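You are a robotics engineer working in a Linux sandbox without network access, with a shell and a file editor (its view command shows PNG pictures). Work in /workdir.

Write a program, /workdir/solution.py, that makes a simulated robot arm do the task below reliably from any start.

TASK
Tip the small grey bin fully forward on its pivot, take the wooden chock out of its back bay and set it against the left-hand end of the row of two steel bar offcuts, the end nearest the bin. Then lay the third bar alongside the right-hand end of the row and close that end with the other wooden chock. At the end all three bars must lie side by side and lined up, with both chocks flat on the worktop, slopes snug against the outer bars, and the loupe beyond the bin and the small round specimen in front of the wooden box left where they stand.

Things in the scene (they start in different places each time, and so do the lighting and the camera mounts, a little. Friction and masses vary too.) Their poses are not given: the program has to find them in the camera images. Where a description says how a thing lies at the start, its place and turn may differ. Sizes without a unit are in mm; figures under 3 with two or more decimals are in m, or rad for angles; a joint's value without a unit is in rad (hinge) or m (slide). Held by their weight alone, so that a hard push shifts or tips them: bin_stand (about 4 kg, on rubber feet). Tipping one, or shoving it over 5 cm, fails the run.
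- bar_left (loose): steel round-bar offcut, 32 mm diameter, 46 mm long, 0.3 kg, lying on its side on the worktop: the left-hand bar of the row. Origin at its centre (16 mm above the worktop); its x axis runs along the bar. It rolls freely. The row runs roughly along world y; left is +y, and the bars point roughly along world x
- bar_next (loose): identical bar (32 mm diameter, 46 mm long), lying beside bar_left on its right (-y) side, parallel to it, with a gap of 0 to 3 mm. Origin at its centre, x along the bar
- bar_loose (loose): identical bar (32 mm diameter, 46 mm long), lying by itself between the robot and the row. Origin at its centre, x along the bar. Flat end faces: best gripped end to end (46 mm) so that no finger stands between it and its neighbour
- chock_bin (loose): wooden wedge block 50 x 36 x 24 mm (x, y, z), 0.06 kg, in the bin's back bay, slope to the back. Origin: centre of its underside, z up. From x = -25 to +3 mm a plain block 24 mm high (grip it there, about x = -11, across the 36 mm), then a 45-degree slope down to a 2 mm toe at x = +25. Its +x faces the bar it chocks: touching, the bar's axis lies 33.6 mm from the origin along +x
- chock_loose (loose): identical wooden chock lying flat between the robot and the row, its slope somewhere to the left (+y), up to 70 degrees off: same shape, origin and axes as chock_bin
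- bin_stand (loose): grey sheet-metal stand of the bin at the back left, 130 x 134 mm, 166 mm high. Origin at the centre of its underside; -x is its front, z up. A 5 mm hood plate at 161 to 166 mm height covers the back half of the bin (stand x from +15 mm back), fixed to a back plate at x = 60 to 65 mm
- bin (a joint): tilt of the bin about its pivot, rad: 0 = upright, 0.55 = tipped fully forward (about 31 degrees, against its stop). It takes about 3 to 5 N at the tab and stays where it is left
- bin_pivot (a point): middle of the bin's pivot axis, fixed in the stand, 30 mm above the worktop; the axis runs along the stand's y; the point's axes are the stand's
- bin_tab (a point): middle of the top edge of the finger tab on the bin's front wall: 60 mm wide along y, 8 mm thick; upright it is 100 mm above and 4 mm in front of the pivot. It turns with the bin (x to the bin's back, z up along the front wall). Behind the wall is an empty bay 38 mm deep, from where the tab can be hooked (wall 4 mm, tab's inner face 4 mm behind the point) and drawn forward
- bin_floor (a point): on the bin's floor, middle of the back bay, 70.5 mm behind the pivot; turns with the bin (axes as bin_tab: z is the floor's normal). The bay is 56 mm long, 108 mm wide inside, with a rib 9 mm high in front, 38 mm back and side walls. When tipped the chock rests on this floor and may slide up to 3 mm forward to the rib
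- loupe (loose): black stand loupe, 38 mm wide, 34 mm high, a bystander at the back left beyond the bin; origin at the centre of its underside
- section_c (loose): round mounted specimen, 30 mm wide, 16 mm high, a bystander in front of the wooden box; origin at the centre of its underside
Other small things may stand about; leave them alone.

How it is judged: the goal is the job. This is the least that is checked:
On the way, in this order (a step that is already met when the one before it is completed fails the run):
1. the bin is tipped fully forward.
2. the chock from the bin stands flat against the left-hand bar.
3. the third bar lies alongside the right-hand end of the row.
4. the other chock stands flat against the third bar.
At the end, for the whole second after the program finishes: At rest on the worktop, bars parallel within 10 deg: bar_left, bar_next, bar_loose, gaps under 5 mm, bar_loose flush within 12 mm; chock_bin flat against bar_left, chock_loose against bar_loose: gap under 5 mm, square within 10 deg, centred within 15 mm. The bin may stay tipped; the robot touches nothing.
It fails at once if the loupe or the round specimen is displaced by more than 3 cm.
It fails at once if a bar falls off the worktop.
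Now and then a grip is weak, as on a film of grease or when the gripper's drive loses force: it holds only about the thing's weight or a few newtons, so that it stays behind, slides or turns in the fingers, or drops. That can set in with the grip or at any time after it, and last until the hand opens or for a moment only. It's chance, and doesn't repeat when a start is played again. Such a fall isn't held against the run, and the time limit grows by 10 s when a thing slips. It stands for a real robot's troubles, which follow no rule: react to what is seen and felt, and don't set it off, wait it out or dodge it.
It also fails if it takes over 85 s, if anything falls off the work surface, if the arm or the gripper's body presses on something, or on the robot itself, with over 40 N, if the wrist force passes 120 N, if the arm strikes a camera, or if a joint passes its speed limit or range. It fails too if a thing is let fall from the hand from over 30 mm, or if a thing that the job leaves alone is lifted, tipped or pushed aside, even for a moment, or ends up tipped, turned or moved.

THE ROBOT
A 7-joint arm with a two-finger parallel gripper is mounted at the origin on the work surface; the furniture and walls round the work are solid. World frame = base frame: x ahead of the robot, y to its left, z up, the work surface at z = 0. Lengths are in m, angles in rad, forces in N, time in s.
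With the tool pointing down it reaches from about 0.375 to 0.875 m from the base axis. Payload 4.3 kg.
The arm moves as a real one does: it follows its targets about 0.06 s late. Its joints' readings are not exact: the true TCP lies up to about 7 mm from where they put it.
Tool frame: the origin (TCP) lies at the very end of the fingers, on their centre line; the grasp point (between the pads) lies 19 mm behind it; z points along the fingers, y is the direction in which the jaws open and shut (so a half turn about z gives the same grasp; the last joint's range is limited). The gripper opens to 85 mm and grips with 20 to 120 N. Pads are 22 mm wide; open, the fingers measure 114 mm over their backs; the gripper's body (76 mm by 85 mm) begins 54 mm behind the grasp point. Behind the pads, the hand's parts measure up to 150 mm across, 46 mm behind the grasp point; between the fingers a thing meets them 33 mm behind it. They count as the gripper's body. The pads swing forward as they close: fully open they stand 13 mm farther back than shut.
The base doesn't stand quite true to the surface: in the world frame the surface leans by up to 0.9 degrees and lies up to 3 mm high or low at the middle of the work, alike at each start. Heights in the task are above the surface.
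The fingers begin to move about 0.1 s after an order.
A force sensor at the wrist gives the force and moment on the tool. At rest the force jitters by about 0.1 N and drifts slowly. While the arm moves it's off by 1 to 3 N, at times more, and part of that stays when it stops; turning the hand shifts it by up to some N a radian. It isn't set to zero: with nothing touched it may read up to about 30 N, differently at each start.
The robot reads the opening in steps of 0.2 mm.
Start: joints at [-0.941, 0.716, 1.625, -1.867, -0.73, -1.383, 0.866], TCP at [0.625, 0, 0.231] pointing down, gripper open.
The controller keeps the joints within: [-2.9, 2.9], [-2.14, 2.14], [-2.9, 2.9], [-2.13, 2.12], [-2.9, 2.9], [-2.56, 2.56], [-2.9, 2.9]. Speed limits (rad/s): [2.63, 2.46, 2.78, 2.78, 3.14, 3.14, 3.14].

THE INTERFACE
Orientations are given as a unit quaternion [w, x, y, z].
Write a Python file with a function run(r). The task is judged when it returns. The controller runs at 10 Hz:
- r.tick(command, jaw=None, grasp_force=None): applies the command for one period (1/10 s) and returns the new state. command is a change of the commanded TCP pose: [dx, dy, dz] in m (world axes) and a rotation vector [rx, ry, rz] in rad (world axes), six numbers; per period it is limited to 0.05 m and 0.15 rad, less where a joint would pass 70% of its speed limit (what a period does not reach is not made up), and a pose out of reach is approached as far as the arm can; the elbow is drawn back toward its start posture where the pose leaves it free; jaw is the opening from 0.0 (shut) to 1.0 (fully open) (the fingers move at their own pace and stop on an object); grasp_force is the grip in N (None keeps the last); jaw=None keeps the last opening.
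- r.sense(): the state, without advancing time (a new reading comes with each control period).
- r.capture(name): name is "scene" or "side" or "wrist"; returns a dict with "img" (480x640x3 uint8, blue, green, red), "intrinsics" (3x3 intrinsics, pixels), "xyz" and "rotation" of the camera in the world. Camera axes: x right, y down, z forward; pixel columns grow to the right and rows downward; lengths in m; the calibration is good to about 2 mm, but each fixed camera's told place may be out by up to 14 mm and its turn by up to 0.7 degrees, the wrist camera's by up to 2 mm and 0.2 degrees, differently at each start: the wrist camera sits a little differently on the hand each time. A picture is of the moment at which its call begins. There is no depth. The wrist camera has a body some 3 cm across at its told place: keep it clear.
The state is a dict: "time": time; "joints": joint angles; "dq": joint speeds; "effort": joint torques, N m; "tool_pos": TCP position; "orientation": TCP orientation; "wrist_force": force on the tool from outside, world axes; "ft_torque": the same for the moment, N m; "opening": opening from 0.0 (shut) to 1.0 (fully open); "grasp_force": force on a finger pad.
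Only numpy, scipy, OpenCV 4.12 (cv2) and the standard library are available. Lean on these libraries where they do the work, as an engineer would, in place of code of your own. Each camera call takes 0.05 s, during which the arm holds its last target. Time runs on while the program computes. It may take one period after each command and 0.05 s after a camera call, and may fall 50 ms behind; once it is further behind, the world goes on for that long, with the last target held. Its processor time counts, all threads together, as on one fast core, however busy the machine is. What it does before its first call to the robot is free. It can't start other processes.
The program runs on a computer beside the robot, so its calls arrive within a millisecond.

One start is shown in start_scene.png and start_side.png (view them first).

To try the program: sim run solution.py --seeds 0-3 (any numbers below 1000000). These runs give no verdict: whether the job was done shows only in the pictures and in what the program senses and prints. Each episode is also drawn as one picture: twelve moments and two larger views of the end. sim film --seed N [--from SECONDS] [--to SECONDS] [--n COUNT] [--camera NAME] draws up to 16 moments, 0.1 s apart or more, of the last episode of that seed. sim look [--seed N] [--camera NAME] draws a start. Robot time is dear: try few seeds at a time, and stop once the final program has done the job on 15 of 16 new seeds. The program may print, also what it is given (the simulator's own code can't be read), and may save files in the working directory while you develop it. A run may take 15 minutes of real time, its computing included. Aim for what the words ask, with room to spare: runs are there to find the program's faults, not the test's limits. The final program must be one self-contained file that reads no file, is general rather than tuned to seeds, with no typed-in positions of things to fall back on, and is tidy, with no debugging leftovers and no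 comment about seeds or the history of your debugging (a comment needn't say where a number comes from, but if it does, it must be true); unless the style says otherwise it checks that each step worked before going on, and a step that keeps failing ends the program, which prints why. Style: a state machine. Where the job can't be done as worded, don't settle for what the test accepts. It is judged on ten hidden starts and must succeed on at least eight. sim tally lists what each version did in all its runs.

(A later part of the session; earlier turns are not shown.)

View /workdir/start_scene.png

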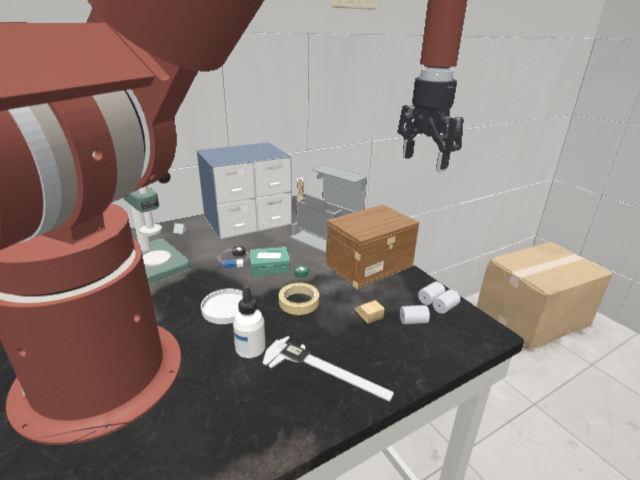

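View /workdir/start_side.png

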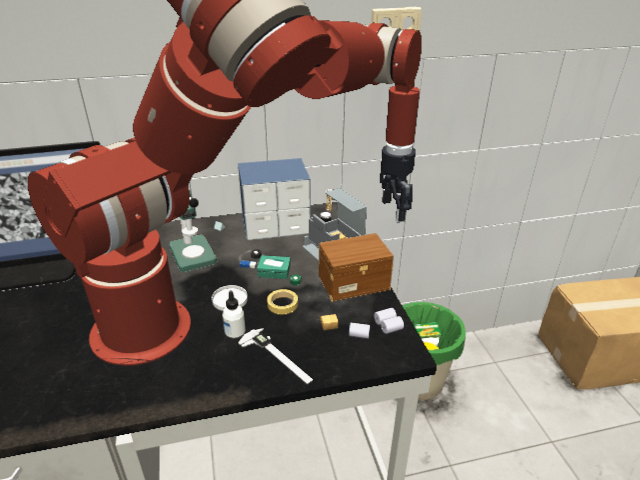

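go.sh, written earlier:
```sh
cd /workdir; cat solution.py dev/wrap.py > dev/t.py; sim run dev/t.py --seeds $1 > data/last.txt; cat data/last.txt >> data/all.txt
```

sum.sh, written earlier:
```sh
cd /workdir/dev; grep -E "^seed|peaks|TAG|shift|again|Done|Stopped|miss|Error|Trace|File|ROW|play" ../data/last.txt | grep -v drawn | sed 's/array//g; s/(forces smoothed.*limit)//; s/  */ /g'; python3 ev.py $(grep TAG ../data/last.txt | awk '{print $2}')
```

```bash
cd /workdir && wc solution.py && sed -n 1,520p solution.py
```

```bash
cd /workdir && sed -n '521,$p' solution.py
```

```bash
cd /workdir/dev && cat wrap.py inj.py go.sh sum.sh ed.py show.py ends.py; sim tally
```

```text
 1127  6164 52042 solution.py
"""Tip the bin, then close a row of three round bars between two wooden chocks.

Everything is located with the wrist camera, by fitting the outlines of the known shapes.
The job itself is a state machine (class Job). Poses are 4x4 matrices, in m and rad.
The "hand" frame is the tool frame turned over: z points up the wrist, x towards the camera.
"""
from collections import Counter
from copy import copy
from dataclasses import dataclass
from itertools import chain

import cv2
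import numpy as np
from numpy.linalg import inv, norm
from scipy.ndimage import uniform_filter1d
from scipy.optimize import least_squares, linear_sum_assignment
from scipy.spatial.transform import Rotation

cv2.setNumThreads(1)


class Failure(Exception):
    """The job can't go on."""


class Dropped(Exception):
    """The thing being carried has left the fingers."""


class Bumped(Exception):
    """The hand has run into something during a free move."""


# ---------------------------------------------------------------- geometry


def pose(x=0.0, y=0.0, z=0.0, yaw=0.0, pitch=0.0, roll=0.0):
    T = np.eye(4)
    T[:3, 3] = x, y, z
    for turn in ((0.0, 0.0, yaw), (0.0, pitch, 0.0), (roll, 0.0, 0.0)):
        if any(turn):
            T[:3, :3] = T[:3, :3] @ cv2.Rodrigues(np.array(turn, float))[0]
    return T


def coordinates(T):
    """Inverse of pose()."""
    return np.r_[T[:3, 3], Rotation.from_matrix(T[:3, :3]).as_euler("ZYX")]


def from_quat(xyz, quat):
    T = pose(*xyz)
    T[:3, :3] = Rotation.from_quat(quat, scalar_first=True).as_matrix()
    return T


def apply(T, points):
    return np.asarray(points) @ T[:3, :3].T + T[:3, 3]


def raised(T, height):
    return pose(z=height) @ T


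def heading(T):
    return np.arctan2(T[1, 0], T[0, 0])


def distance(A, B):
    return norm(A[:2, 3] - B[:2, 3])


def wrap(angle, period=2 * np.pi):
    return (angle + period / 2) % period - period / 2


def corners(xs, ys, zs):
    return np.array([[x, y, z] for x in xs for y in ys for z in zs])


def hull_edges(points):
    """Start, direction and outward unit normal of each edge of the hull of 2D points."""
    hull = points[cv2.convexHull(points.astype(np.float32), returnPoints=False)[:, 0]]
    edge = np.concatenate([hull[1:], hull[:1]]) - hull
    return hull, edge, edge[:, ::-1] * (1, -1) / (np.hypot(*edge.T)[:, None] + 1e-12)


def hull_distance(points, others):
    """Signed distance of the others from the hull of 2D points (inside < 0)."""
    start, _, normal = hull_edges(points)
    return (others @ normal.T - (normal * start).sum(1)).max(1)


# Bars and chocks both get a frame on the worktop with y along the jaws' direction,
# so x runs along the row: across a bar, and towards the toe of a chock.
BAR_R, BAR_LENGTH = 0.016, 0.046
BAR = np.array([[BAR_R * np.cos(a), y, BAR_R * (1 + np.sin(a))]
                for y in (-BAR_LENGTH / 2, BAR_LENGTH / 2)
                for a in np.linspace(0, 2 * np.pi, 24, endpoint=False)])
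CHOCK_WIDTH = 0.036
CHOCK_REACH = 0.0336        # from a chock's origin to the axis of the bar it touches
CHOCK = np.array([[x, y, z] for y in (-CHOCK_WIDTH / 2, CHOCK_WIDTH / 2)
                  for x, z in ((-0.025, 0), (0.025, 0), (0.025, 0.002), (0.003, 0.024), (-0.025, 0.024))])
HOOD_Z = 0.165
HOOD = corners((0.015, 0.065), (-0.067, 0.067), (HOOD_Z,))
PIVOT = pose(-0.045, 0, 0.030)      # in the stand's frame
BIN_STOP = 0.55
BAY = pose(0.069, 0, -0.001)        # the chock's origin in the bin's frame
BACK_WALL = corners((0.097, 0.103), (-0.058, 0.058), (0.0, 0.038))
JAW_SPAN = 0.085
HALF_TURN = pose(yaw=np.pi)


def hand_parts(gap):
    """Convex solids round the hand's body and fingers, in the hand frame."""
    half = gap / 2
    tip = 0.002 + 0.013 * (gap / JAW_SPAN) ** 2
    parts = [corners((-0.038, 0.038), (-0.043, 0.043), (0.073, 0.135))]
    for side in (-1, 1):
        def level(width, inner, outer, z):
            return corners((-width, width), (side * inner, side * outer), (z,))
        knuckle = level(0.014, half, half + 0.02, tip + 0.04)
        parts += [np.vstack([level(0.011, half, half + 0.008, z) for z in (tip, tip + 0.038)]),
                  np.vstack([level(0.008, half + 0.005, half + 0.015, tip + 0.02), knuckle]),
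                  np.vstack([knuckle, level(0.020, 0.01, 0.06 + half / 3, 0.075)])]
    return parts


# ---------------------------------------------------------------- vision


def grow(mask, pixels):
    return cv2.dilate(mask.astype(np.uint8), np.ones((2 * pixels + 1,) * 2, np.uint8)) > 0


def look_up(mask, pixels):
    column, row = np.moveaxis(np.clip(pixels.round(), 0, np.array(mask.shape[::-1]) - 1).astype(int), -1, 0)
    return mask[row, column]


def patches(mask, least_area):
    """Contours of the solid patches of a mask."""
    mask = cv2.morphologyEx(mask.astype(np.uint8), cv2.MORPH_OPEN, np.ones((5, 5), np.uint8))
    contours = cv2.findContours(mask, cv2.RETR_EXTERNAL, cv2.CHAIN_APPROX_NONE)[0]
    return [c for c in contours if cv2.contourArea(c) >= least_area]


def large_patches(mask, least_area):
    return cv2.drawContours(np.zeros(mask.shape, np.uint8), patches(mask, least_area), -1, 1, -1) > 0


class View:
    """One wrist picture, with masks of what is pale (steel, floor), chock wood and box wood."""

    def __init__(self, shot, mount, gap):
        self.K = np.asarray(shot["intrinsics"])
        self.camera = from_quat(shot["xyz"], shot["rotation"])
        self.matrix = self.K @ inv(self.camera)[:3]
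        self.hand = self.camera @ inv(mount)
        self.img = cv2.GaussianBlur(shot["img"].astype(np.float32), (0, 0), 0.6)
        self.hidden = grow(self.draw([apply(self.hand, part) for part in hand_parts(gap)[1:]]), 6)
        self.hidden[:3] = self.hidden[-3:] = self.hidden[:, :3] = self.hidden[:, -3:] = True
        blue, green, red = cv2.split(self.img)
        darkest, brightest = cv2.min(cv2.min(blue, green), red), cv2.max(cv2.max(blue, green), red)
        warmth, glaring = red - blue, cv2.min(red, green) > 250
        self.warm = (((warmth > 22) & (warmth > 0.2 * red) & (green < 0.9 * red))
                     | ((warmth > 30) & (red > 235)) | ((warmth > 12) & glaring))
        self.wood = self.warm & (green > 0.73 * red) & (green > 85)
        self.box = self.warm & (green <= 0.73 * red) & (warmth > 0.5 * red)
        self.green = green - red > 35
        self.grey = (darkest > 65) & (darkest > 0.8 * brightest) & ~self.warm
        self.bright = darkest > 105
        self.pale = self.grey & self.bright
        surround = cv2.blur(cv2.erode(darkest, np.ones((21, 21))), (9, 9))
        self.pale |= self.grey & grow(self.pale, 5) & (darkest > surround + 45)
        self.warm |= glaring

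    def material(self, solid):
        """The mask that the picture should show just inside a solid's outline."""
        return self.warm if solid.shape == CHOCK.shape else self.grey

    def project(self, points):
        q = points @ self.matrix[:, :3].T + self.matrix[:, 3]
        return q[:, :2] / np.maximum(q[:, 2:], 0.005)

    def onto(self, pixels, z):
        """Where the rays through the pixels meet the level z."""
        rays = np.c_[pixels, np.ones(len(pixels))] @ inv(self.K).T @ self.camera[:3, :3].T
        eye = self.camera[:3, 3]
        return eye + rays * (z - eye[2]) / rays[:, 2:]

    def draw(self, solids):
        mask = np.zeros(self.img.shape[:2], np.uint8)
        for points in solids:
            cv2.fillConvexPoly(mask, cv2.convexHull(self.project(points).round().astype(np.int32)), 1)
        return mask > 0

    def without(self, mask, margin=3):
        """The same view with more of it left out of account."""
        view = copy(self)
        view.hidden = self.hidden | grow(mask, margin)
        return view

    def blobs(self, mask, least_area=300):
        """(free outline pixels, filled mask) of each visible patch of a mask."""
        blocked = grow(self.hidden, 2)
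        for contour in patches(mask & ~self.hidden, least_area):
            ring = contour[:, 0]
            ring = ring[~blocked[ring[:, 1], ring[:, 0]]]
            if len(ring) >= 30:
                filled = cv2.drawContours(np.zeros(mask.shape, np.uint8), [contour], 0, 1, -1) > 0
                yield ring[::max(1, len(ring) // 60)].astype(float), filled

    def edges_near(self, solids, reach):
        """The picture's edges along the solids' visible outline: the outermost clear colour step."""
        shapes = [self.project(s) for s in solids]
        steps = np.arange(-reach - 1, reach + 1.01, 0.5)
        pixels, normals, inside = [], [], []
        for solid, shape in zip(solids, shapes):
            start, edge, normal = hull_edges(shape)
            ends = np.r_[0, np.cumsum(np.hypot(*edge.T))]
            along = np.linspace(0, ends[-1], 90, endpoint=False)
            k = np.searchsorted(ends, along, "right") - 1
            points = start[k] + edge[k] * ((along - ends[k]) / (ends[k + 1] - ends[k]))[:, None]
            keep = ~look_up(self.hidden, points)
            for other in shapes:
                if other is not shape:
                    keep &= hull_distance(other, points) > reach + 3
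            pixels.append(points[keep])
            normals.append(normal[k][keep])
            inside.append(look_up(self.material(solid),
                                  pixels[-1][:, None] + normals[-1][:, None] * (steps[2:-2, None] - 2)))
        pixels, normals = np.vstack(pixels), np.vstack(normals)
        if len(pixels) < 15:
            return None
        line = (pixels[:, None] + normals[:, None] * steps[:, None]).astype(np.float32)
        colours = cv2.remap(self.img, line, None, cv2.INTER_LINEAR, borderMode=cv2.BORDER_REPLICATE)
        slope = norm(colours[:, 2:] - colours[:, :-2], axis=2)
        before, at, after = slope[:, :-2], slope[:, 1:-1], slope[:, 2:]
        clear = np.vstack(inside) & (at >= before) & (at >= after)
        clear &= at > np.maximum(0.35 * (at * clear).max(1, keepdims=True), 8)
        pick = np.arange(len(pixels)), at.shape[1] - 1 - clear[:, ::-1].argmax(1)
        shift = (after - before)[pick] / (2 * np.maximum((2 * at - before - after)[pick], 1e-3))
        offset = np.where(clear.any(1), steps[pick[1] + 2] + 0.5 * shift, 3 * reach * (-1) ** pick[0])
        return pixels + normals * offset[:, None]

    def fit(self, outline, solids, start, spread, scale, prior=None):
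        """Fit the parameters of solids(p) to outline pixels, discounting misfits beyond scale.

        spread is how far each parameter may be expected to stray from the prior.
        Returns the parameters and the share of the outline that they explain.
        """
        spread = np.asarray(spread, float)
        prior = np.asarray(start if prior is None else prior, float)

        def misfit(u):
            return np.min([hull_distance(self.project(s), outline) for s in solids(prior + u * spread)], axis=0)

        def residuals(u):
            d = misfit(u)
            return np.r_[np.sign(d) * scale * np.sqrt(np.log1p((d / scale) ** 2) * 30 / len(d)), u]

        u = least_squares(residuals, (start - prior) / spread + 1e-3, method="lm",
                          ftol=0.01, diff_step=1e-3, max_nfev=12).x
        return prior + u * spread, np.mean(np.abs(misfit(u)) < 0.7 + 0.6 * scale)

    def refine(self, solids, start, spread, prior=None, reaches=(5, 2.5)):
        """Pull a rough fit onto the picture's edges."""
        p, share = np.asarray(start, float), 0.0
        for reach in reaches:
            edges = self.edges_near(solids(p), reach)
            if edges is None:
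                return p, 0.0
            p, share = self.fit(edges, solids, p, spread, 0.3 * reach, start if prior is None else prior)
        return p, share

    def overlap(self, filled, solids):
        """Intersection over union of a patch and the visible part of the solids."""
        model = self.draw(solids) & ~self.hidden
        return np.count_nonzero(model & filled) / max(np.count_nonzero(model | filled), 1)

    def footprint(self, outline, z):
        """Centre, sides and turn of the smallest rectangle round an outline laid onto the level z."""
        centre, sides, angle = cv2.minAreaRect(self.onto(outline, z)[:, :2].astype(np.float32) * 1000)
        return np.array(centre) / 1000, np.array(sides) / 1000, np.radians(angle)


def find_bars(view, level, near=None, radius=0.0):
    """Poses of the bars that lie in the picture, singly or side by side."""
    rows = []
    for outline, filled in view.blobs(view.pale):
        centre, sides, angle = view.footprint(outline, level + BAR_R)
        if not (0.025 < min(sides) < 0.075 and 0.038 < max(sides) < 0.125):
            continue
        if near is not None and norm(centre - near[:2, 3]) > radius:
            continue
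        trials = []
        for yaw, across, length in ((angle, *sides), (angle + np.pi / 2, *sides[::-1])):
            if not 0.036 < length < 0.075:
                continue
            for count in {max(1, int(across / 0.033 + slack)) for slack in (0.1, 0.5)}:
                offsets = 0.033 * (np.arange(count) - (count - 1) / 2)
                bars = [BAR + (x, 0, 0) for x in offsets]

                def row(p):
                    frame = pose(p[0], p[1], level, p[2])
                    return [apply(frame, bar) for bar in bars]

                p, _ = view.fit(outline, row, [*centre, yaw], [0.01, 0.01, 0.3], 4.0)
                trials.append((view.overlap(filled, row(p)), pose(p[0], p[1], level, p[2]), offsets))
        score, frame, offsets = max(trials, key=lambda t: t[0], default=(0, None, None))
        if score > 0.75:
            bars = [frame @ pose(x) for x in offsets]
            adjoining = [r for r in rows if any(distance(A, B) < 0.04 for A in r for B in bars)]
            rows = [r for r in rows if not any(r is a for a in adjoining)] + [sum(adjoining, bars)]
    return [T for bars in rows for T in refine_bars(view, bars)]


def refine_bars(view, bars):
    """Rough poses of bars that lie side by side, corrected by the picture's edges."""
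    def poses(p):
        return [T @ pose(dx, dy, p[0], turn) for T, (dx, dy, turn) in zip(bars, p[1:].reshape(-1, 3))]

    p, share = view.refine(lambda p: [apply(T, BAR) for T in poses(p)], np.zeros(1 + 3 * len(bars)),
                           [0.002] + [0.003, 0.005, 0.05] * len(bars))
    DBG(view, 'bars', 0, share, [apply(T, BAR) for T in poses(p)], poses(p))
    return poses(p) if share > 0.6 else []


def find_chocks(view, level, near=None, radius=0.0, toe_left=False):
    """Poses of the chocks that stand flat in the picture."""
    def solids(p):
        return [apply(pose(*p), CHOCK)]

    found = []
    for outline, filled in view.blobs(view.wood):
        centre, sides, angle = view.footprint(outline, level + 0.012)
        if not (0.022 < min(sides) < 0.06 and 0.034 < max(sides) < 0.075):
            continue
        if near is not None and norm(centre - near[:2, 3]) > radius:
            continue
        trials = []
        for yaw in angle + np.arange(4) * np.pi / 2:
            if toe_left and np.sin(yaw) < 0:
                continue
            p, _ = view.fit(outline, solids, [*centre, level, yaw], [0.01, 0.01, 0.001, 0.5], 3.0)
            if view.overlap(filled, solids(p)) > 0.6:
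                p, share = view.refine(solids, p, [0.005, 0.005, 0.002, 0.1])
                trials.append((share * view.overlap(filled, solids(p)) ** 0.5, p))
        score, p = max(trials, key=lambda t: t[0], default=(0, None))
        if trials: DBG(view, 'chock', sorted(t[0] for t in trials)[-2:], score, solids(p), [pose(*p)])
        if score > 0.6:
            found.append(pose(*p))
    return found


def track(view, mask, shape, expected, spread, window=30):
    """Pose of a thing that should be near the expected pose, or None. spread: as for pose()."""
    free = np.flatnonzero(spread)
    spread = np.asarray(spread)[free]

    def moved(p):
        change = np.zeros(6)
        change[free] = p
        return expected @ pose(*change)

    def solids(p):
        return [apply(moved(p), shape)]

    zero = np.zeros(len(free))
    blobs = list(view.blobs(mask & grow(view.draw(solids(zero)), window)))
    if not blobs:
        DBG(view, 'track none', 0, 0, solids(zero), [])
        return None
    outline, filled = max(blobs, key=lambda blob: view.overlap(blob[1], solids(zero)))
    best = (0.55, None)
    for start in (zero, view.fit(outline, solids, zero, spread, 4.0)[0]):
        p, share = view.refine(solids, start, spread, zero)
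        score = share * view.overlap(filled, solids(p)) ** 0.5
        DBG(view, 'track %s' % p, view.overlap(filled, solids(p)), share, solids(p), [moved(p)])
        if score > best[0]:
            best = (score, moved(p))
        if score > 0.9:
            break
    return best[1]


def find_stand(view):
    """Pose of the bin's stand from the rectangle of its hood, or None."""
    size, mm, half_x, half_y = 260, 0.001, 25, 67
    middle = view.onto(np.array([[340.0, 170.0]]), HOOD_Z)[0]
    grey = cv2.cvtColor(view.img, cv2.COLOR_BGR2GRAY)
    best, stand = 0.0, None
    for yaw in np.radians(np.arange(-30, 46, 3)):
        frame = pose(*middle, yaw) @ pose(-size / 2 * mm, -size / 2 * mm)
        plane = np.c_[frame[:, 1] * mm, frame[:, 0] * mm, frame[:, 3]]
        top = cv2.warpPerspective(grey, view.matrix @ plane, (size, size), borderMode=cv2.BORDER_REPLICATE,
                                  flags=cv2.INTER_LINEAR | cv2.WARP_INVERSE_MAP)
        step_x = np.minimum(np.abs(cv2.Sobel(top, -1, 0, 1)), 80)
        step_y = np.minimum(np.abs(cv2.Sobel(top, -1, 1, 0)), 80)
        long_edge = cv2.blur(cv2.dilate(step_x, np.ones((3, 1))), (2 * half_y, 1))
        short_edge = cv2.blur(cv2.dilate(step_y, np.ones((1, 5))), (1, 2 * half_x))
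        inside = cv2.blur(step_x + step_y, (2 * half_y - 12, 2 * half_x - 12))
        score = (np.roll(long_edge, half_x, 0) + np.roll(long_edge, -half_x, 0)
                 + np.roll(short_edge, half_y, 1) + np.roll(short_edge, -half_y, 1) - 4 * inside)
        score = score[half_x:-half_x, half_y:-half_y]
        i, j = np.unravel_index(score.argmax(), score.shape)
        if score[i, j] > best:
            best = score[i, j]
            stand = frame @ pose((i + half_x) * mm, (j + half_y) * mm) @ pose(*-HOOD.mean(0))
    return None if stand is None else fit_stand(view, stand, (5, 2.5))


def fit_stand(view, stand, reaches):
    """A rough pose of the stand, corrected by the hood's edges, or None."""
    p, share = view.refine(lambda p: [apply(stand @ pose(*p), HOOD)], np.zeros(4),
                           [0.01, 0.01, 0.004, 0.1], reaches=reaches)
    DBG(view, 'stand', 0, share, [apply(stand @ pose(*p), HOOD)], [stand @ pose(*p)])
    return stand @ pose(*p) if share > 0.6 else None


# ---------------------------------------------------------------- arm


class Arm:
    """Smooth and guarded moves of the hand, the jaws and the wrist camera."""

    PERIOD = 0.1
    YAW_MIDDLE = 0.45       # the hand's yaw with the last joint in the middle of its range
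    TURN_RATE = 1.35
    JOINT_SPEEDS = np.array([2.63, 2.46, 2.78, 2.78, 3.14, 3.14, 3.14])
    ELBOW_FOLDED = -2.112
    FLIP = pose(roll=np.pi)

    def __init__(self, robot):
        self.robot = robot
        self.state = robot.sense()
        self.target, self.speed = self.hand, 0.0
        shot = robot.capture("wrist")
        self.mount = inv(self.hand) @ from_quat(shot["xyz"], shot["rotation"])
        self.jaw, self.squeeze = JAW_SPAN, 28.0
        self.held_width = None
        self.idle_force = self.force

    @property
    def hand(self):
        return from_quat(self.state["tool_pos"], self.state["orientation"]) @ self.FLIP

    @property
    def gap(self):
        return self.state["opening"] * JAW_SPAN

    @property
    def force(self):
        return np.asarray(self.state["wrist_force"])

    @property
    def grip_is_weak(self):
        return self.state["grasp_force"] < 0.6 * self.squeeze

    def look(self):
        return View(self.robot.capture("wrist"), self.mount, self.gap)

    def step(self, target=None):
        target = self.target if target is None else target
        turn = Rotation.from_matrix(target[:3, :3] @ self.target[:3, :3].T).as_rotvec()
        self.state = self.robot.tick(np.r_[target[:3, 3] - self.target[:3, 3], turn],
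                                     jaw=self.jaw / JAW_SPAN, grasp_force=self.squeeze)
        self.speed = norm(target[:3, 3] - self.target[:3, 3]) / self.PERIOD
        self.target = target
        if self.held_width and self.gap < self.held_width - 0.006:
            self.held_width = None
            raise Dropped

    def wait(self, periods):
        for _ in range(periods):
            self.step()

    def strain(self):
        """The fastest joint's speed as a share of its limit."""
        return np.max(np.abs(self.state["dq"]) / self.JOINT_SPEEDS)

    def path(self, waypoints, speed, ramp=0.4):
        """Poses, one a period, along the waypoints: corners rounded, ends eased, joints not rushed."""
        points = np.array([coordinates(T) for T in (self.target, *waypoints)])
        points[:, 3] = wrap(points[:, 3] - self.YAW_MIDDLE) + self.YAW_MIDDLE
        legs = np.diff(points, axis=0)
        lengths = np.maximum(norm(legs[:, :3], axis=1), norm(legs[:, 3:], axis=1) * speed / self.TURN_RATE)
        marks = np.r_[0, np.cumsum(lengths + 1e-6)]
        along = np.linspace(0, marks[-1], int(marks[-1] / 0.001) + 2)
        line = np.column_stack([np.interp(along, marks, column) for column in points.T])
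        half = min(12, len(line) - 1)
        line = np.pad(line, ((half, half), (0, 0)), "reflect", reflect_type="odd")
        line = uniform_filter1d(line, 2 * half + 1, axis=0)[half:-half]
        travel = norm(np.gradient(line[:, :3], along, axis=0), axis=1) + 1e-3
        done, pace, gain = 0.0, 0.0, speed * self.PERIOD / ramp
        while done < marks[-1]:
            top = min(speed, self.speed_limit() / np.interp(done, along, travel))
            if self.strain() > 0.5:
                top = min(top, max(0.02, pace * 0.45 / self.strain()))
            braking = np.sqrt(2 * gain / self.PERIOD * (marks[-1] - done) + gain ** 2 / 4) - gain / 2
            pace = min(pace + gain, max(top, pace - 2 * gain), max(braking, 0.004))
            done += pace * self.PERIOD
            yield pose(*(np.interp(done, along, column) for column in line.T))

    def speed_limit(self):
        """With the wrist straight or the elbow folded, small moves of the hand swing the whole arm."""
        elbow, wrist = np.asarray(self.state["joints"])[[3, 5]]
        if abs(wrist) < 0.3:
            return 0.07
        if elbow < self.ELBOW_FOLDED:
            return np.clip(1.3 * self.speed * min(1, 0.3 / (self.strain() + 1e-3)), 0.04, 0.14)
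        return 0.06 if elbow + 0.2 * self.state["dq"][3] < self.ELBOW_FOLDED else np.inf

    def move(self, *waypoints, speed=0.3, rest=1):
        """Go through the waypoints, and make up what the joints' limits held back."""
        goal = waypoints[-1]
        for _ in range(3):
            rushed, rest_force = False, self.force
            for T in self.path(waypoints, speed):
```

```text
                before = self.hand
                self.step(T)
                if norm(self.force - rest_force) > 30 and norm(self.force - self.idle_force) > 30:
                    self.step(before)
                    raise Bumped
                rushed |= self.strain() > 0.72
            self.wait(rest)
            if not rushed and norm(goal[:3, 3] - self.hand[:3, 3]) < 0.009:
                return
            self.wait(8)
            print('        miss %.1f' % self.state['time'], rushed, np.round(coordinates(inv(goal) @ self.hand) * 1000,1), np.round(self.state['joints'],2))
            if norm(goal[:3, 3] - self.hand[:3, 3]) < 0.002:
                return
            self.target, waypoints, speed = self.hand, [goal], 0.06
        raise Failure("a pose is out of the arm's reach")

    def advance(self, goal, speed, limit, ramp=0.4):
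        """Go straight to the goal unless the force against the way rises by limit. True if it did."""
        way = goal[:3, 3] - self.target[:3, 3]
        way /= norm(way) + 1e-9
        rest = self.force
        for T in chain(self.path([goal], speed, ramp), [goal]):
            self.step(T)
            if (rest - self.force) @ way > limit:
                return True
        return False

    def touch_down(self):
        """Sink slowly until the worktop is felt. Returns the vertical force from before the touch."""
        rest = self.force[2]
        if not self.advance(raised(self.target, -0.022), 0.0045, 3, ramp=0.1):
            raise Bumped
        self.step(raised(self.target, 0.0005 + min((self.force[2] - rest) / 50e3, 0.001)))
        return rest

    def slide(self, goal, rest):
        """Move level to the goal, keeping the held part resting lightly on the worktop."""
        goal = raised(goal, self.target[2, 3] - goal[2, 3])
        lift = 0.0
        for T in chain(self.path([goal], 0.016, 0.7), [goal] * 2):
            lift += np.clip((self.force[2] - rest - 5) / 40e3, -0.00015, 0.00025)
            self.step(raised(T, lift))

    def set_jaws(self, gap):
        """Move the jaws and wait until they have stopped."""
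        self.jaw, self.held_width = gap, None
        for period in range(15):
            if abs(self.gap - gap) < 0.001:
                return
            before = self.gap
            self.step()
            if period >= 2 and abs(self.gap - before) < 0.0005:
                return

    def grip(self, width):
        """Close the jaws, a second time if they feel weak. True if they stop at the expected width."""
        for attempt in range(2):
            if attempt:
                self.set_jaws(width + 0.008)
            self.set_jaws(0.0)
            self.step()
            if abs(self.gap - width) > 0.004:
                return False
            if not self.grip_is_weak:
                break
        self.held_width = width
        return True


# ---------------------------------------------------------------- the job


@dataclass(eq=False)
class Part:
    """A bar or a chock, and where it was last seen."""
    name: str
    is_bar: bool
    pose: np.ndarray = None

    @property
    def shape(self):
        return BAR if self.is_bar else CHOCK

    @property
    def width(self):
        return BAR_LENGTH if self.is_bar else CHOCK_WIDTH

    @property
    def solid(self):
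        return apply(self.pose, self.shape)

    def grasp(self, lean):
        """The hand's pose in the part's frame."""
        return pose(0 if self.is_bar else -0.010, 0, 0.016, pitch=lean) @ pose(z=-0.007)


@dataclass(eq=False)
class Move:
    """Bring a part against a neighbouring bar, or to a fixed spot. facing: +1 if its x is to point left."""
    part: Part
    facing: int
    neighbour: Part = None
    spot: np.ndarray = None
    gap: float = 0.0        # how the part was last seen to lie, measured from its goal
    offset: float = 0.0
    turn: float = 0.0

    def goal(self, play=0.0):
        if self.neighbour is None:
            return self.spot
        return beside(self.neighbour.pose, self.facing, self.part.is_bar, play)

    def measure(self):
        """Note how the part lies; it and its neighbour must have been seen in the same picture."""
        T = faced(self.part.pose, self.facing) if self.part.is_bar else self.part.pose
        T = inv(self.goal()) @ T
        self.gap, self.offset, self.turn = -T[0, 3], T[1, 3], heading(T)

    def done(self, most_gap):
        return abs(self.gap) < most_gap and abs(self.offset) < 0.007 and abs(self.turn) < 0.09


def faced(bar, facing):
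    """A bar's pose with x pointing left (+1) or right (-1)."""
    return bar if bar[1, 0] * facing > 0 else bar @ HALF_TURN


def beside(bar, facing, is_bar, play=0.0):
    """The pose of a part that faces a bar and touches it, but for the play."""
    return faced(bar, facing) @ pose(-(2 * BAR_R if is_bar else CHOCK_REACH) - play)


ROW_SURVEY = pose(0.495, -0.16, 0.29)   # where the hand goes to look over each half of the worktop
BIN_SURVEY = pose(0.50, 0.20, 0.27)
BOX_HEIGHT = 0.116
LOOK_HEIGHT = 0.065     # of the hand above a grip, for a close look
CARRY_HEIGHT = 0.04
FINGER_ROOM = 0.009     # between a pad and the part on the way down, where there is room
BIN_LEAN = 0.17         # in the bin the hand leans towards the chock's toe, to keep clear of the box later
TOE_ROOM = 0.012        # a chock comes down this far back, so that its toe misses the bar
BAR_ROOM = 0.005
PLAY = 0.0005           # left between a part and a neighbour that could roll away
STOP_FORCE = 11.0       # well above what it takes to tilt the bin
MAX_TRIES = 4


class Job:
    """The state machine: each state is a method that returns the next one, None at the end."""

    def __init__(self, robot):
        self.arm = Arm(robot)
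        self.bars = [Part(name, True) for name in ("left-hand bar", "next bar", "third bar")]
        self.chocks = [Part(name, False) for name in ("bin's chock", "loose chock")]
        left, middle, right = self.bars
        self.joints = [Move(middle, 1, left), Move(self.chocks[0], -1, left),
                       Move(right, 1, middle), Move(self.chocks[1], 1, right)]
        self.moves = self.joints[1:]    # still to do, the current one first
        self.level = 0.0                # of the worktop round the row
        self.box = np.zeros((0, 2))     # outline of the wooden box on the worktop
        self.stand = None
        self.in_hand = None             # pose of the held part in the hand frame
        self.troubles = Counter()

    def run(self):
        state = self.survey
        while state:
            print(f"{self.arm.state['time']:5.1f} s  {state.__name__}")
            try:
                state = state()
            except Dropped:
                self.moves[0].part.pose = self.arm.hand @ self.in_hand
                state = self.again(self.take_from_bin if self.over_bin() else self.search,
                                   f"the {self.moves[0].part.name} slipped from the fingers")
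            except Bumped:
                state = self.again(self.back_off, "the hand ran into something")

    def again(self, state, reason):
        """Go back to a state, unless the same trouble keeps coming up."""
        self.troubles[reason] += 1
        if self.troubles[reason] >= MAX_TRIES:
            raise Failure(reason)
        print(f"         {reason}; trying again")
        return state

    # -- helpers

    def next_move(self):
        if not self.moves:
            return self.inspect
        return self.find_bin if self.moves[0].part.pose is None else self.pick

    def box_clearance(self, hand, gap):
        """Distance from the wooden box of those parts of the hand that reach below its top."""
        camera = self.arm.mount[:3, 3] + corners(*[(-0.015, 0.015)] * 3)
        solids = [apply(hand, part) for part in (camera, *hand_parts(gap))]
        return min((hull_distance(s[:, :2], self.box).min() for s in solids
                    if len(self.box) and s[:, 2].min() < self.level + BOX_HEIGHT + 0.01), default=1.0)

    def on_box(self, part):
        return part.pose[2, 3] > self.level + BOX_HEIGHT / 2

    def over_bin(self):
        return self.stand is not None and distance(self.arm.hand, self.stand @ PIVOT) < 0.075

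    def fly(self, goal):
        """Go to a pose by a way that passes above the wooden box."""
        ends = [raised(T, max(0.0, self.level + BOX_HEIGHT + 0.015 - T[2, 3])) for T in (self.arm.target, goal)]
        near_box = min(self.box_clearance(T, JAW_SPAN) for T in (self.arm.target, goal)) < 0.05
        self.arm.move(*(ends if near_box or distance(*ends) > 0.2 else []), goal)

    def update_bars(self, view, bars):
        """Measure anew the given bars, which lie about where they were. Returns those that were seen."""
        found, seen = find_bars(view, self.level, view.hand, 0.14), []
        for bar in bars:
            T = min(found, key=lambda T: distance(T, bar.pose), default=None)
            if T is not None and distance(T, bar.pose) < 0.018:
                found = [other for other in found if other is not T]
                bar.pose = T
                seen.append(bar)
        return seen

    def update_chock(self, view, joint):
        """Measure anew a chock that stands against its bar, the toe hidden under it."""
        expected = joint.goal(joint.gap) @ pose(y=joint.offset, yaw=joint.turn)
        if look_up(view.hidden, view.project(apply(expected, [[-0.028, 0, 0.024]])))[0]:
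            return False
        view = view.without(view.draw([bar.solid for bar in self.bars]))
        found = track(view, view.wood, CHOCK, expected, [0.006, 0.006, 0.0002, 0.15, 0, 0])
        if found is not None:
            joint.part.pose = found
        return found is not None

    def update_row(self, view, joints):
        """Measure the given joints of the row. Returns those that were seen."""
        seen = self.update_bars(view, self.bars)
        joints = [joint for joint in joints if joint.neighbour in (None, *seen)
                  and (joint.part in seen if joint.part.is_bar else self.update_chock(view, joint))]
        for joint in joints:
            joint.measure()
        print('ROW', [(j.part.name[:5], np.round(np.array([j.gap, j.offset, j.turn]) * 1000, 1)) for j in joints])
        return joints

    def joints_before(self, move):
        return self.joints[:self.joints.index(move)] if move in self.joints else []

    def take(self, part_pose):
        """Note how a part sits in the jaws, which have centred it as they closed."""
        self.in_hand = inv(self.arm.hand) @ part_pose
        self.in_hand[1, 3] = 0

    def update_held(self, view, part):
        """Measure how the part sits in the hand. Returns how far it has shifted there, None if unseen."""
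        expected = view.hand @ self.in_hand
        if part.is_bar:
            # The far edge of a held bar may have the pale floor behind it; the near one is enough.
            beyond = np.zeros_like(view.hidden)
            beyond[int(view.project(apply(expected, [[0, 0, BAR_R]]))[0, 1]):] = True
            level = pose(*expected[:3, 3], heading(expected))
            held = track(view.without(beyond, 10), view.pale, BAR, level, [0.0005, 0, 0.008, 0, 0, 0], 35)
        else:
            held = track(view, view.wood, CHOCK, expected, [0.005, 0.002, 0.004, 0, 0.08, 0], 45)
        if held is None:
            return None
        if apply(held, part.shape)[:, 2].mean() > apply(expected, part.shape)[:, 2].mean() + 0.002:
            return 0.0      # nothing slips upwards
        self.in_hand = inv(view.hand) @ held
        return norm(apply(held, part.shape) - apply(expected, part.shape), axis=1).max()

    def update_pair(self, view, part, bar):
        """Measure together a held part that touches the worktop and the bar it is to meet."""
        held = view.hand @ self.in_hand
        level = pose(*held[:2, 3], bar.pose[2, 3], heading(held))
        view = view.without(view.draw([other.solid for other in self.bars if other not in (part, bar)]), 9)

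        def poses(p):
            return level @ pose(p[1], p[2], p[0]), bar.pose @ pose(p[3], p[4], p[0])

        def solids(p):
            return [apply(T, shape) for T, shape in zip(poses(p), (part.shape, BAR))]

        p, share = view.refine(solids, np.zeros(5), [0.001] + [0.003] * 4, reaches=(8, 4, 2.5))
        DBG(view, 'pair %s' % p, 0, share, solids(p), poses(p))
        if share > 0.6:
            held, bar.pose = poses(p)
            self.in_hand = inv(view.hand) @ held

    def make_room(self, view):
        """Moves that shift the row, if the box leaves the hand no room or the last chock would overhang."""
        floor = large_patches(view.bright, 8000)
        left, right = (faced(bar.pose, 1) for bar in self.bars[:2])

        def fits(shift):
            first = beside(left @ pose(shift), -1, False, TOE_ROOM)
            last = beside(beside(right @ pose(shift), 1, True), 1, False)
            room = self.box_clearance(first @ self.chocks[0].grasp(BIN_LEAN), CHOCK_WIDTH + FINGER_ROOM)
            return room > 0.01 and not (view.draw([apply(last, CHOCK * (0.7, 1, 0))]) & floor).any()

        shift = next((s for s in sorted(np.arange(-25, 26) * 0.002, key=abs) if fits(s)), None)
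        print('shift', shift)
        if shift is None:
            raise Failure("there is no room for the row and both chocks")
        if shift == 0:
            return []
        facing = int(np.sign(shift))
        leader, follower = self.bars[:2][::facing]
        spot = faced(leader.pose, facing) @ pose(abs(shift) + 0.008)
        return [Move(leader, facing, spot=spot), Move(follower, facing, leader)]

    def straddle(self, view, part, grasp):
        """Room for each pad beside the part: less on a side where something else stands close."""
        things = large_patches(view.pale | view.wood | view.green, 150) & ~large_patches(view.bright, 30000)
        rows, columns = np.nonzero((things & ~view.hidden & ~grow(view.draw([part.solid]), 8))[::3, ::3])
        x, y, _ = apply(inv(grasp), view.onto(3 * np.c_[columns, rows], part.pose[2, 3] + 0.016)).T
        free = [np.min(side * y[(abs(x) < 0.014) & (side * y > 0)], initial=1.0) - part.width / 2
                for side in (1, -1)]
        print('free', free)
        return np.clip((np.array(free) - 0.008) / 2, 0.004, FINGER_ROOM)

    # -- states

    def survey(self):
        """Find the bars, the loose chock, the wooden box and the worktop's edge; plan the moves."""
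        tries = sum(self.troubles.values())
        self.arm.move(pose(-0.015 * tries, 0.02 * tries * (-1) ** tries) @ ROW_SURVEY)
        view = self.arm.look()
        bars, chocks = find_bars(view, self.level), find_chocks(view, self.level, toe_left=True)
        if len(bars) != 3 or len(chocks) != 1:
            return self.again(self.survey, "three bars and one chock were not found")
        self.level = np.mean([T[2, 3] for T in bars + chocks])
        loose, *row = sorted(bars, key=lambda T: T[0, 3])
        row.sort(key=lambda T: -T[1, 3])
        for part, T in zip((*self.bars, self.chocks[1]), (*row, loose, *chocks)):
            part.pose = T
        box = max(patches(grow(view.box, 1) & ~view.hidden, 3000), key=cv2.contourArea, default=None)
        if box is not None:
            self.box = view.onto(box[::2, 0], self.level)[:, :2]
        self.joints[0].measure()
        self.moves = self.make_room(view) + self.moves
        return self.next_move()

    def find_bin(self):
        reason = "the bin's stand was not found"
        self.arm.jaw = 0.0
        here = self.arm.target
        self.arm.move(raised(here, max(0, 0.17 - here[2, 3])), pose(0.02 * self.troubles[reason]) @ BIN_SURVEY)
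        self.stand = find_stand(self.arm.look())
        return self.again(self.find_bin, reason) if self.stand is None else self.tip_bin

    def tip_bin(self):
        """Hook the shut fingers behind the tab and draw it along its arc until the stop is felt."""
        arm, pivot = self.arm, self.stand @ PIVOT

        def hook(tilt):
            return pivot @ pose(pitch=-tilt) @ pose(z=0.088, pitch=tilt) @ pose(0.011)

        arm.set_jaws(0.0)
        arm.move(raised(hook(-0.12), 0.026), speed=0.2)
        if arm.advance(hook(-0.12), 0.06, 10):
            arm.move(raised(arm.target, 0.05))
            return self.again(self.find_bin, "the fingers did not get behind the tab")
        rest, stopped = arm.force, False
        for tilt in np.r_[np.linspace(-0.08, BIN_STOP - 0.09, 12), BIN_STOP + np.arange(-0.07, 0.12, 0.008)]:
            arm.step(hook(tilt))
            stopped = (arm.force - rest) @ (pivot @ pose(pitch=-tilt))[:3, 0] > STOP_FORCE
            if stopped:
                break
        tip = apply(inv(pivot) @ arm.hand, (-0.011, 0, 0))
        tilt = np.arctan2(-tip[0], tip[2])
        print('tilt', tilt, stopped, arm.force - rest)
        clear = arm.target @ pose(0.006, 0, 0.003)
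        arm.step(clear)
        if not stopped or abs(tilt - BIN_STOP) > 0.08:
            arm.move(raised(clear, 0.06), speed=0.1)
            return self.again(self.find_bin, "the bin's stop was not felt")
        return self.take_from_bin

    def take_from_bin(self):
        arm, chock = self.arm, self.chocks[0]
        opening = CHOCK_WIDTH + 0.015
        arm.move(self.stand @ pose(-0.045, 0, 0.16, pitch=-0.28), speed=0.15)
        arm.jaw = opening
        view = arm.look()
        stand = fit_stand(view, self.stand, (10, 5, 2.5))
        self.stand = self.stand if stand is None else stand
        tipped = self.stand @ PIVOT @ pose(pitch=-BIN_STOP)
        view = view.without(view.draw([apply(self.stand, HOOD), apply(tipped, BACK_WALL)]))
        found = track(view, view.wood, CHOCK, tipped @ BAY, [0.002, 0.02, 0.001, 0.1, 0, 0], 60)
        if found is None:
            return self.again(self.find_bin if chock.pose is None else self.search,
                              "the chock was not found in the tipped bin")
        grasp = found @ chock.grasp(BIN_LEAN)
        up = tipped[:3, 2]
        arm.move(pose(*0.03 * up) @ grasp, speed=0.12)
        if not arm.advance(grasp, 0.04, 10) and arm.grip(CHOCK_WIDTH):
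            self.take(found)
            arm.move(pose(*0.025 * up) @ grasp, speed=0.1, rest=0)
            if not arm.grip_is_weak:
                return self.bring_from_bin
            arm.advance(pose(*0.002 * up) @ grasp, 0.04, 4)
        arm.set_jaws(opening)
        return self.again(self.take_from_bin, "the chock in the bin was not gripped firmly")

    def bring_from_bin(self):
        """Out under the hood, then low over the wooden box to the row."""
        arm = self.arm
        up = (self.stand @ pose(pitch=-BIN_STOP))[:3, 2]
        arm.move(pose(*0.045 * up) @ arm.target, self.stand @ pose(-0.045, 0, 0.15, pitch=-0.2), speed=0.12, rest=0)
        print('held', self.update_held(arm.look(), self.chocks[0]))
        hover = self.moves[0].goal(TOE_ROOM) @ inv(self.in_hand)
        arm.move(raised(hover, BOX_HEIGHT + 0.02), raised(hover, CARRY_HEIGHT + 0.005), rest=2)
        return self.lower

    def pick(self):
        """Look at the part from close above, then grip it."""
        arm, move = self.arm, self.moves[0]
        part, opening = move.part, move.part.width + 2 * FINGER_ROOM

        def frame():
            return faced(part.pose, move.facing) if part.is_bar else part.pose

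        def room(lean):
            places = [move.goal(TOE_ROOM)] + ([] if self.on_box(part) else [frame()])
            return min(0.012, *(self.box_clearance(T @ part.grasp(lean), opening) for T in places))

        lean = max((0, 0.15, -0.15, 0.3, -0.3, 0.45, -0.45), key=room)
        print('lean', lean, room(lean))
        arm.jaw = opening
        self.fly(raised(frame() @ part.grasp(lean), LOOK_HEIGHT))
        view = arm.look()
        if not self.on_box(part):
            view = view.without(large_patches(view.box, 3000), 2)
        planned = frame()
        if part.is_bar:
            seen = part in self.update_bars(view, self.bars)
        elif distance(part.pose, move.goal()) < 0.015:
            seen = bool(self.update_row(view, [move]))
        else:
            found = find_chocks(view, self.level + BOX_HEIGHT * self.on_box(part), part.pose, 0.03)
            seen, part.pose = bool(found), found[0] if found else part.pose
        if not seen or abs(heading(inv(planned) @ frame())) > 0.3:
            return self.again(self.search, f"the {part.name} was not where it had been seen")
        grasp = frame() @ part.grasp(lean)
        left, right = self.straddle(view, part, grasp)
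        grasp, arm.jaw = grasp @ pose(y=(left - right) / 2), part.width + left + right
        arm.move(raised(grasp, 0.04), speed=0.08, rest=0)
        if arm.advance(grasp, 0.06 if min(left, right) > 0.006 else 0.02, 10, ramp=0.6) or not arm.grip(part.width):
            arm.set_jaws(part.width + left + right)
            arm.move(raised(grasp, LOOK_HEIGHT), speed=0.1)
            return self.again(self.pick, f"the {part.name} was not gripped")
        self.take(frame())
        return self.carry

    def carry(self):
        arm, move = self.arm, self.moves[0]
        start, goal = arm.target, move.goal(BAR_ROOM if move.part.is_bar else TOE_ROOM) @ inv(self.in_hand)
        offset = coordinates(inv(goal) @ start)
        if abs(offset[0]) < 0.06 and abs(offset[1]) < 0.015 and abs(offset[2]) < 0.02 and abs(offset[3]) < 0.2:
            arm.move(raised(start, 0.004), raised(goal, start[2, 3] + 0.004 - goal[2, 3]), speed=0.05)
            return self.set_down
        arm.move(raised(start, CARRY_HEIGHT), speed=0.15, rest=0)
        shift = self.update_held(arm.look(), move.part)
        print('held', shift)
        if arm.grip_is_weak or (shift or 0) > 0.007:
            return self.again(self.put_back, f"the {move.part.name} is slipping")
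        if self.on_box(move.part):
            way = [raised(goal, BOX_HEIGHT + 0.02)]
        elif self.box_clearance(start, arm.gap) < 0.04:
            away = start[:2, 3] - self.box[norm(self.box - start[:2, 3], axis=1).argmin()]
            way = [pose(*0.04 * away / norm(away)) @ arm.target]
        else:
            way = []
        arm.move(*way, raised(goal, CARRY_HEIGHT), speed=0.22, rest=2)
        return self.lower

    def put_back(self):
        """Lower a slipping part to where it was taken, to grip it afresh."""
        arm, part = self.arm, self.moves[0].part
        height = apply(arm.target @ self.in_hand, part.shape)[:, 2].min() - part.pose[2, 3]
        arm.move(raised(arm.target, 0.005 - height), speed=0.05, rest=0)
        arm.touch_down()
        arm.set_jaws(part.width + 2 * FINGER_ROOM)
        return self.pick

    def lower(self):
        """Hovering over the goal: see how the part sits in the hand and where its neighbour lies."""
        arm, move = self.arm, self.moves[0]
        part, view = move.part, arm.look()

        def underside():
            return apply(view.hand @ self.in_hand, part.shape)[:, 2].min()

        expected = underside()
        print('held', self.update_held(view, part))
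        doubt = max(0.0, underside() - expected)
        view = view.without(view.draw([apply(view.hand @ self.in_hand, part.shape)]), 6)
        if move.neighbour and move.neighbour not in self.update_bars(view, [b for b in self.bars if b is not part]):
            return self.again(self.lower, f"the {move.neighbour.name} was not seen")
        hand = move.goal(BAR_ROOM if part.is_bar else TOE_ROOM) @ inv(self.in_hand)
        arm.move(raised(hand, 0.034), raised(hand, 0.005 + doubt), speed=0.06, rest=0)
        return self.set_down

    def set_down(self):
        """Feel for the worktop, slide the part up to its neighbour and let go."""
        arm, move = self.arm, self.moves[0]
        part = move.part
        planned = arm.target[2, 3]
        rest = arm.touch_down()
        print('touch', arm.hand[2, 3] - planned, coordinates(arm.hand @ self.in_hand))
        if move.neighbour:
            self.update_pair(arm.look(), part, move.neighbour)
            play = 2 * PLAY if part.is_bar else PLAY
            if move is self.joints[3]:      # the last chock closes up the whole row against the first
                play = -max(0.0, sum(joint.gap for joint in self.joints[:3])) - PLAY
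                for joint in self.joints[:3]:
                    joint.gap = 0.0
            print('play', play)
            arm.slide(move.goal(play) @ inv(self.in_hand), rest)
            for bar in self.bars if play < 0 else []:
                bar.pose = faced(bar.pose, 1) @ pose(-play)
        part.pose = arm.hand @ self.in_hand
        move.gap = move.offset = move.turn = 0.0
        arm.set_jaws(part.width + 0.008)
        arm.move(raised(arm.target, 0.025), speed=0.1, rest=0)
        arm.jaw = part.width + 2 * FINGER_ROOM
        arm.move(raised(arm.target, LOOK_HEIGHT - 0.025), speed=0.2)
        return self.check

    def check(self):
        """See that the part lies where it should."""
        move = self.moves[0]
        if move not in self.update_row(self.arm.look(), self.joints_before(move) + [move]):
            return self.again(self.search, f"the {move.part.name} was not seen where it was set down")
        if not move.done(0.004 if move.neighbour else 0.007):
            return self.again(self.pick, f"the {move.part.name} is not in its place")
        self.moves.pop(0)
        return self.next_move()

    def back_off(self):
        """After a knock: rise clear, then go on with what is held or look for it again."""
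        self.arm.move(self.arm.target @ pose(z=0.035), speed=0.08)
        if not self.moves:
            return self.inspect
        if self.arm.held_width:
            return self.bring_from_bin if self.over_bin() else self.lower
        return self.find_bin if self.over_bin() or self.moves[0].part.pose is None else self.search

    def search(self):
        """Find a part that was lost, from above where it was last known and then from farther off."""
        arm, part = self.arm, self.moves[0].part
        clear = HOOD_Z + 0.02 if self.over_bin() else BOX_HEIGHT + 0.02
        arm.move(raised(arm.target, max(0.0, clear - arm.target[2, 3])), speed=0.2, rest=0)
        arm.jaw = JAW_SPAN
        above = pose(*part.pose[:2, 3], 0.24, heading(arm.target)) @ pose(-0.03)
        for spot in (above, ROW_SURVEY, pose(-0.04, 0.15) @ ROW_SURVEY):
            arm.move(spot)
            view = arm.look()
            if self.find_lost(view, part):
                earlier = self.update_row(view, self.joints_before(self.moves[0]))
                self.moves[:0] = [joint for joint in earlier if not joint.done(0.008)]
                return self.pick
        raise Failure(f"the {part.name} was not found lying flat where it could be gripped")

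    def find_lost(self, view, part):
        """Look for the part, and measure the bars anew, since its fall may have moved them."""
        found = find_bars(view, self.level)
        costs = [[min(distance(bar.pose, T), 0.1) * (0.2 if bar is part else 1) for T in found] for bar in self.bars]
        matched = []
        for i, j in zip(*linear_sum_assignment(costs)):
            if len(found) >= 3 or distance(self.bars[i].pose, found[j]) < 0.02:
                self.bars[i].pose = found[j]
                matched.append(self.bars[i])
        if part.is_bar:
            return part in matched
        other = self.chocks[part is self.chocks[0]]
        view = view.without(view.draw([bar.solid for bar in matched]))
        for level in (self.level, self.level + BOX_HEIGHT):
            for T in find_chocks(view, level):
                if other.pose is None or distance(T, other.pose) > 0.025:
                    part.pose = T
                    return True
        return False

    def inspect(self):
        """Look over the finished row, and mend whatever is out of place."""
        reason = "the finished row was not fully seen"
        self.arm.jaw = JAW_SPAN
        self.fly(faced(self.bars[1].pose, 1) @ pose(-0.035, 0, 0.15 + 0.02 * self.troubles[reason]))
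        if len(self.update_row(self.arm.look(), self.joints)) < len(self.joints):
            return self.again(self.inspect, reason)
        self.moves = [joint for joint in self.joints if not joint.done(0.008)]
        if not self.moves and all(joint.done(0.003) for joint in self.joints):
            print("Done: gaps of", ", ".join(f"{max(0, joint.gap) * 1000:.1f}" for joint in self.joints), "mm.")
            return None
        if self.joints[3] not in self.moves:
            self.moves.append(self.joints[3])
        return self.again(self.pick, "the row is not closed")


def DBG(*a):
    pass


def run(r):
    try:
        Job(r).run()
    except Failure as reason:
        print(f"Stopped: {reason}.")
```

```text

# ---- dev wrapper
import pickle
np.set_printoptions(precision=4,suppress=True,linewidth=170)
_n=[-1]; _F=[None]
def _log(*a): pickle.dump(a,_F[0]); _F[0].flush()
def DBG(view,name,score,share,solids,poses):
    print('      ',_n[0],name,np.round(score,2),round(share,2),*[coordinates(T)[:5] for T in poses])
    _log('dbg',(_n[0],[view.project(s) for s in solids],share))
class _R:
    def __init__(s,r): s.r=r
    def sense(s): return s.r.sense()
    def tick(s,c,**k):
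        st=s.r.tick(c,**k); _log('ticks',(np.array(c),k,st)); return st
    def capture(s,n):
        c=s.r.capture(n); _n[0]+=1; _log('shots',(c,s.r.sense())); return c
_run=run
def run(r):
    tag='%05d'%(abs(r.capture('scene')['xyz'][0])*1e5); print('TAG',tag)
    _F[0]=open('/workdir/data/L%s.pk'%tag,'wb')
    _run(_R(r))

_tick=_R.tick; _st={'n':0,'left':0,'done':False,'grips':0,'was':False}
def _t2(s,c,jaw=None,grasp_force=None):
    st=s.r.sense(); p=st['tool_pos']; held=jaw==0 and st['opening']>.35 and st['grasp_force']>10
    bar=st['opening']>.48
    if held and not _st['done'] and _PLAN[os.path.basename(_F[0].name)[1:6]](p,bar,st['time']):
        _st['done']=True; _st['left']=2; _st['o']=st['opening']+.04; print('INJECT',st['time'],p)
    if _st['left']: _st['left']-=1; jaw=_st['o']
    return _tick(s,c,jaw=jaw,grasp_force=grasp_force)
import os
_R.tick=_t2
_PLAN={'03327':lambda p,b,t:p[1]>.15 and p[2]>.085,   # in bin
       '04544':lambda p,b,t:.0<p[1]<.1,  # over box
       '04932':lambda p,b,t:t>15 and not b and p[1]<0 and p[2]<.056, # hover chock 1
       '06004':lambda p,b,t:b and p[2]>.04 and p[0]>.51, # bar mid carry
       '02995':lambda p,b,t:b and p[2]>.04 and p[1]<-.12, # bar moving sideways
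       '02722':lambda p,b,t:p[1]>.15 and p[2]>.115}
cd /workdir; cat solution.py dev/wrap.py > dev/t.py; sim run dev/t.py --seeds $1 > data/last.txt; cat data/last.txt >> data/all.txt
cd /workdir/dev; grep -E "^seed|peaks|TAG|shift|again|Done|Stopped|miss|Error|Trace|File" ../data/last.txt | grep -v drawn | sed 's/array//g; s/(forces smoothed.*limit)//; s/  */ /g'; python3 ev.py $(grep TAG ../data/last.txt | awk '{print $2}')
import re
def sub(a,b,f='/workdir/solution.py'):
    s=open(f).read(); assert s.count(a)==1,(s.count(a),a); open(f,'w').write(s.replace(a,b))
def between(a,b,new,f='/workdir/solution.py'):
    s=open(f).read(); assert s.count(a)==1,(s.count(a),a); i=s.index(a); j=s.index(b,i+1); open(f,'w').write(s[:i]+new+s[j:])
import sys,pickle,cv2,numpy as np
from u import load; L=load(sys.argv[1])
idx=[int(a) for a in sys.argv[2:]] or range(1,len(L['shots']))
f=1 if len(idx)<=6 else .6; n=3 if f==1 else 5; O=[]
for i in idx:
    c,s=L['shots'][i]; im=c['img'].copy()
    for k,S,sh in L['dbg']:
        if k==i:
            for q in S: cv2.polylines(im,[cv2.convexHull((q*16).astype('i4'))],True,(0,0,255) if sh>.6 else (255,0,255),1,cv2.LINE_AA,4)
    cv2.putText(im,'%d t=%.1f'%(i,s['time']),(5,25),0,.9,(0,255,0),2); O.append(cv2.resize(im,None,fx=f,fy=f,interpolation=cv2.INTER_AREA))
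while len(O)%n: O.append(O[0]*0)
cv2.imwrite('/workdir/data/z.png',np.vstack([np.hstack(O[k:k+n]) for k in range(0,len(O),n)]))
import cv2,re,numpy as np
O=[]
for s,f in re.findall(r'seed (\d+) drawn, picture: (\S+)',open('/workdir/data/last.txt').read()):
    im=cv2.imread(f); a=im[675:,200:500]; b=cv2.resize(im[675+150:675+350,600+230:600+430],(300,300))
    O.append(cv2.putText(cv2.convertScaleAbs(np.vstack([a,b]),alpha=1.3),s,(5,40),0,1,(0,0,255),2))
n=6
while len(O)%n: O.append(O[0]*0)
cv2.imwrite('/workdir/data/z2.png',np.vstack([np.hstack(O[k:k+n]) for k in range(0,len(O),n)]))
version 1, dev/p0.py: 1 runs, on seeds 0; peak wrist force 0 N, highest fall 0 mm, largest shift of a thing to be left alone 0 mm
version 2, dev/p1.py: 3 runs, on seeds 0-2; peak wrist force 13 N, highest fall 0 mm, largest shift of a thing to be left alone 0 mm
version 3, dev/t.py: 1 runs, on seeds 2; peak wrist force 121 N, highest fall 1 mm, largest shift of a thing to be left alone 0 mm
version 4, dev/t.py: 1 runs, on seeds 0; peak wrist force 57 N, highest fall 0 mm, largest shift of a thing to be left alone 0 mm
version 5, dev/t.py: 1 runs, on seeds 2; peak wrist force 123 N, highest fall 0 mm, largest shift of a thing to be left alone 0 mm
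version 6, dev/t.py: 3 runs, on seeds 0-2; peak wrist force 122 N, highest fall 0 mm, largest shift of a thing to be left alone 0 mm
version 7, dev/t.py: 4 runs, on seeds 1-4; peak wrist force 109 N, highest fall 5 mm, largest shift of a thing to be left alone 0 mm
version 8, dev/t.py: 6 runs, on seeds 2-3,5-8; peak wrist force 101 N, highest fall 0 mm, largest shift of a thing to be left alone 0 mm
version 9, dev/t.py: 10 runs, on seeds 9-18; peak wrist force 57 N, highest fall 0 mm, largest shift of a thing to be left alone 0 mm
version 10, dev/t.py: 6 runs, on seeds 2-3,5-6,8,10; peak wrist force 37 N, highest fall 38 mm, largest shift of a thing to be left alone 0 mm
The program as it stands hasn't run.
```

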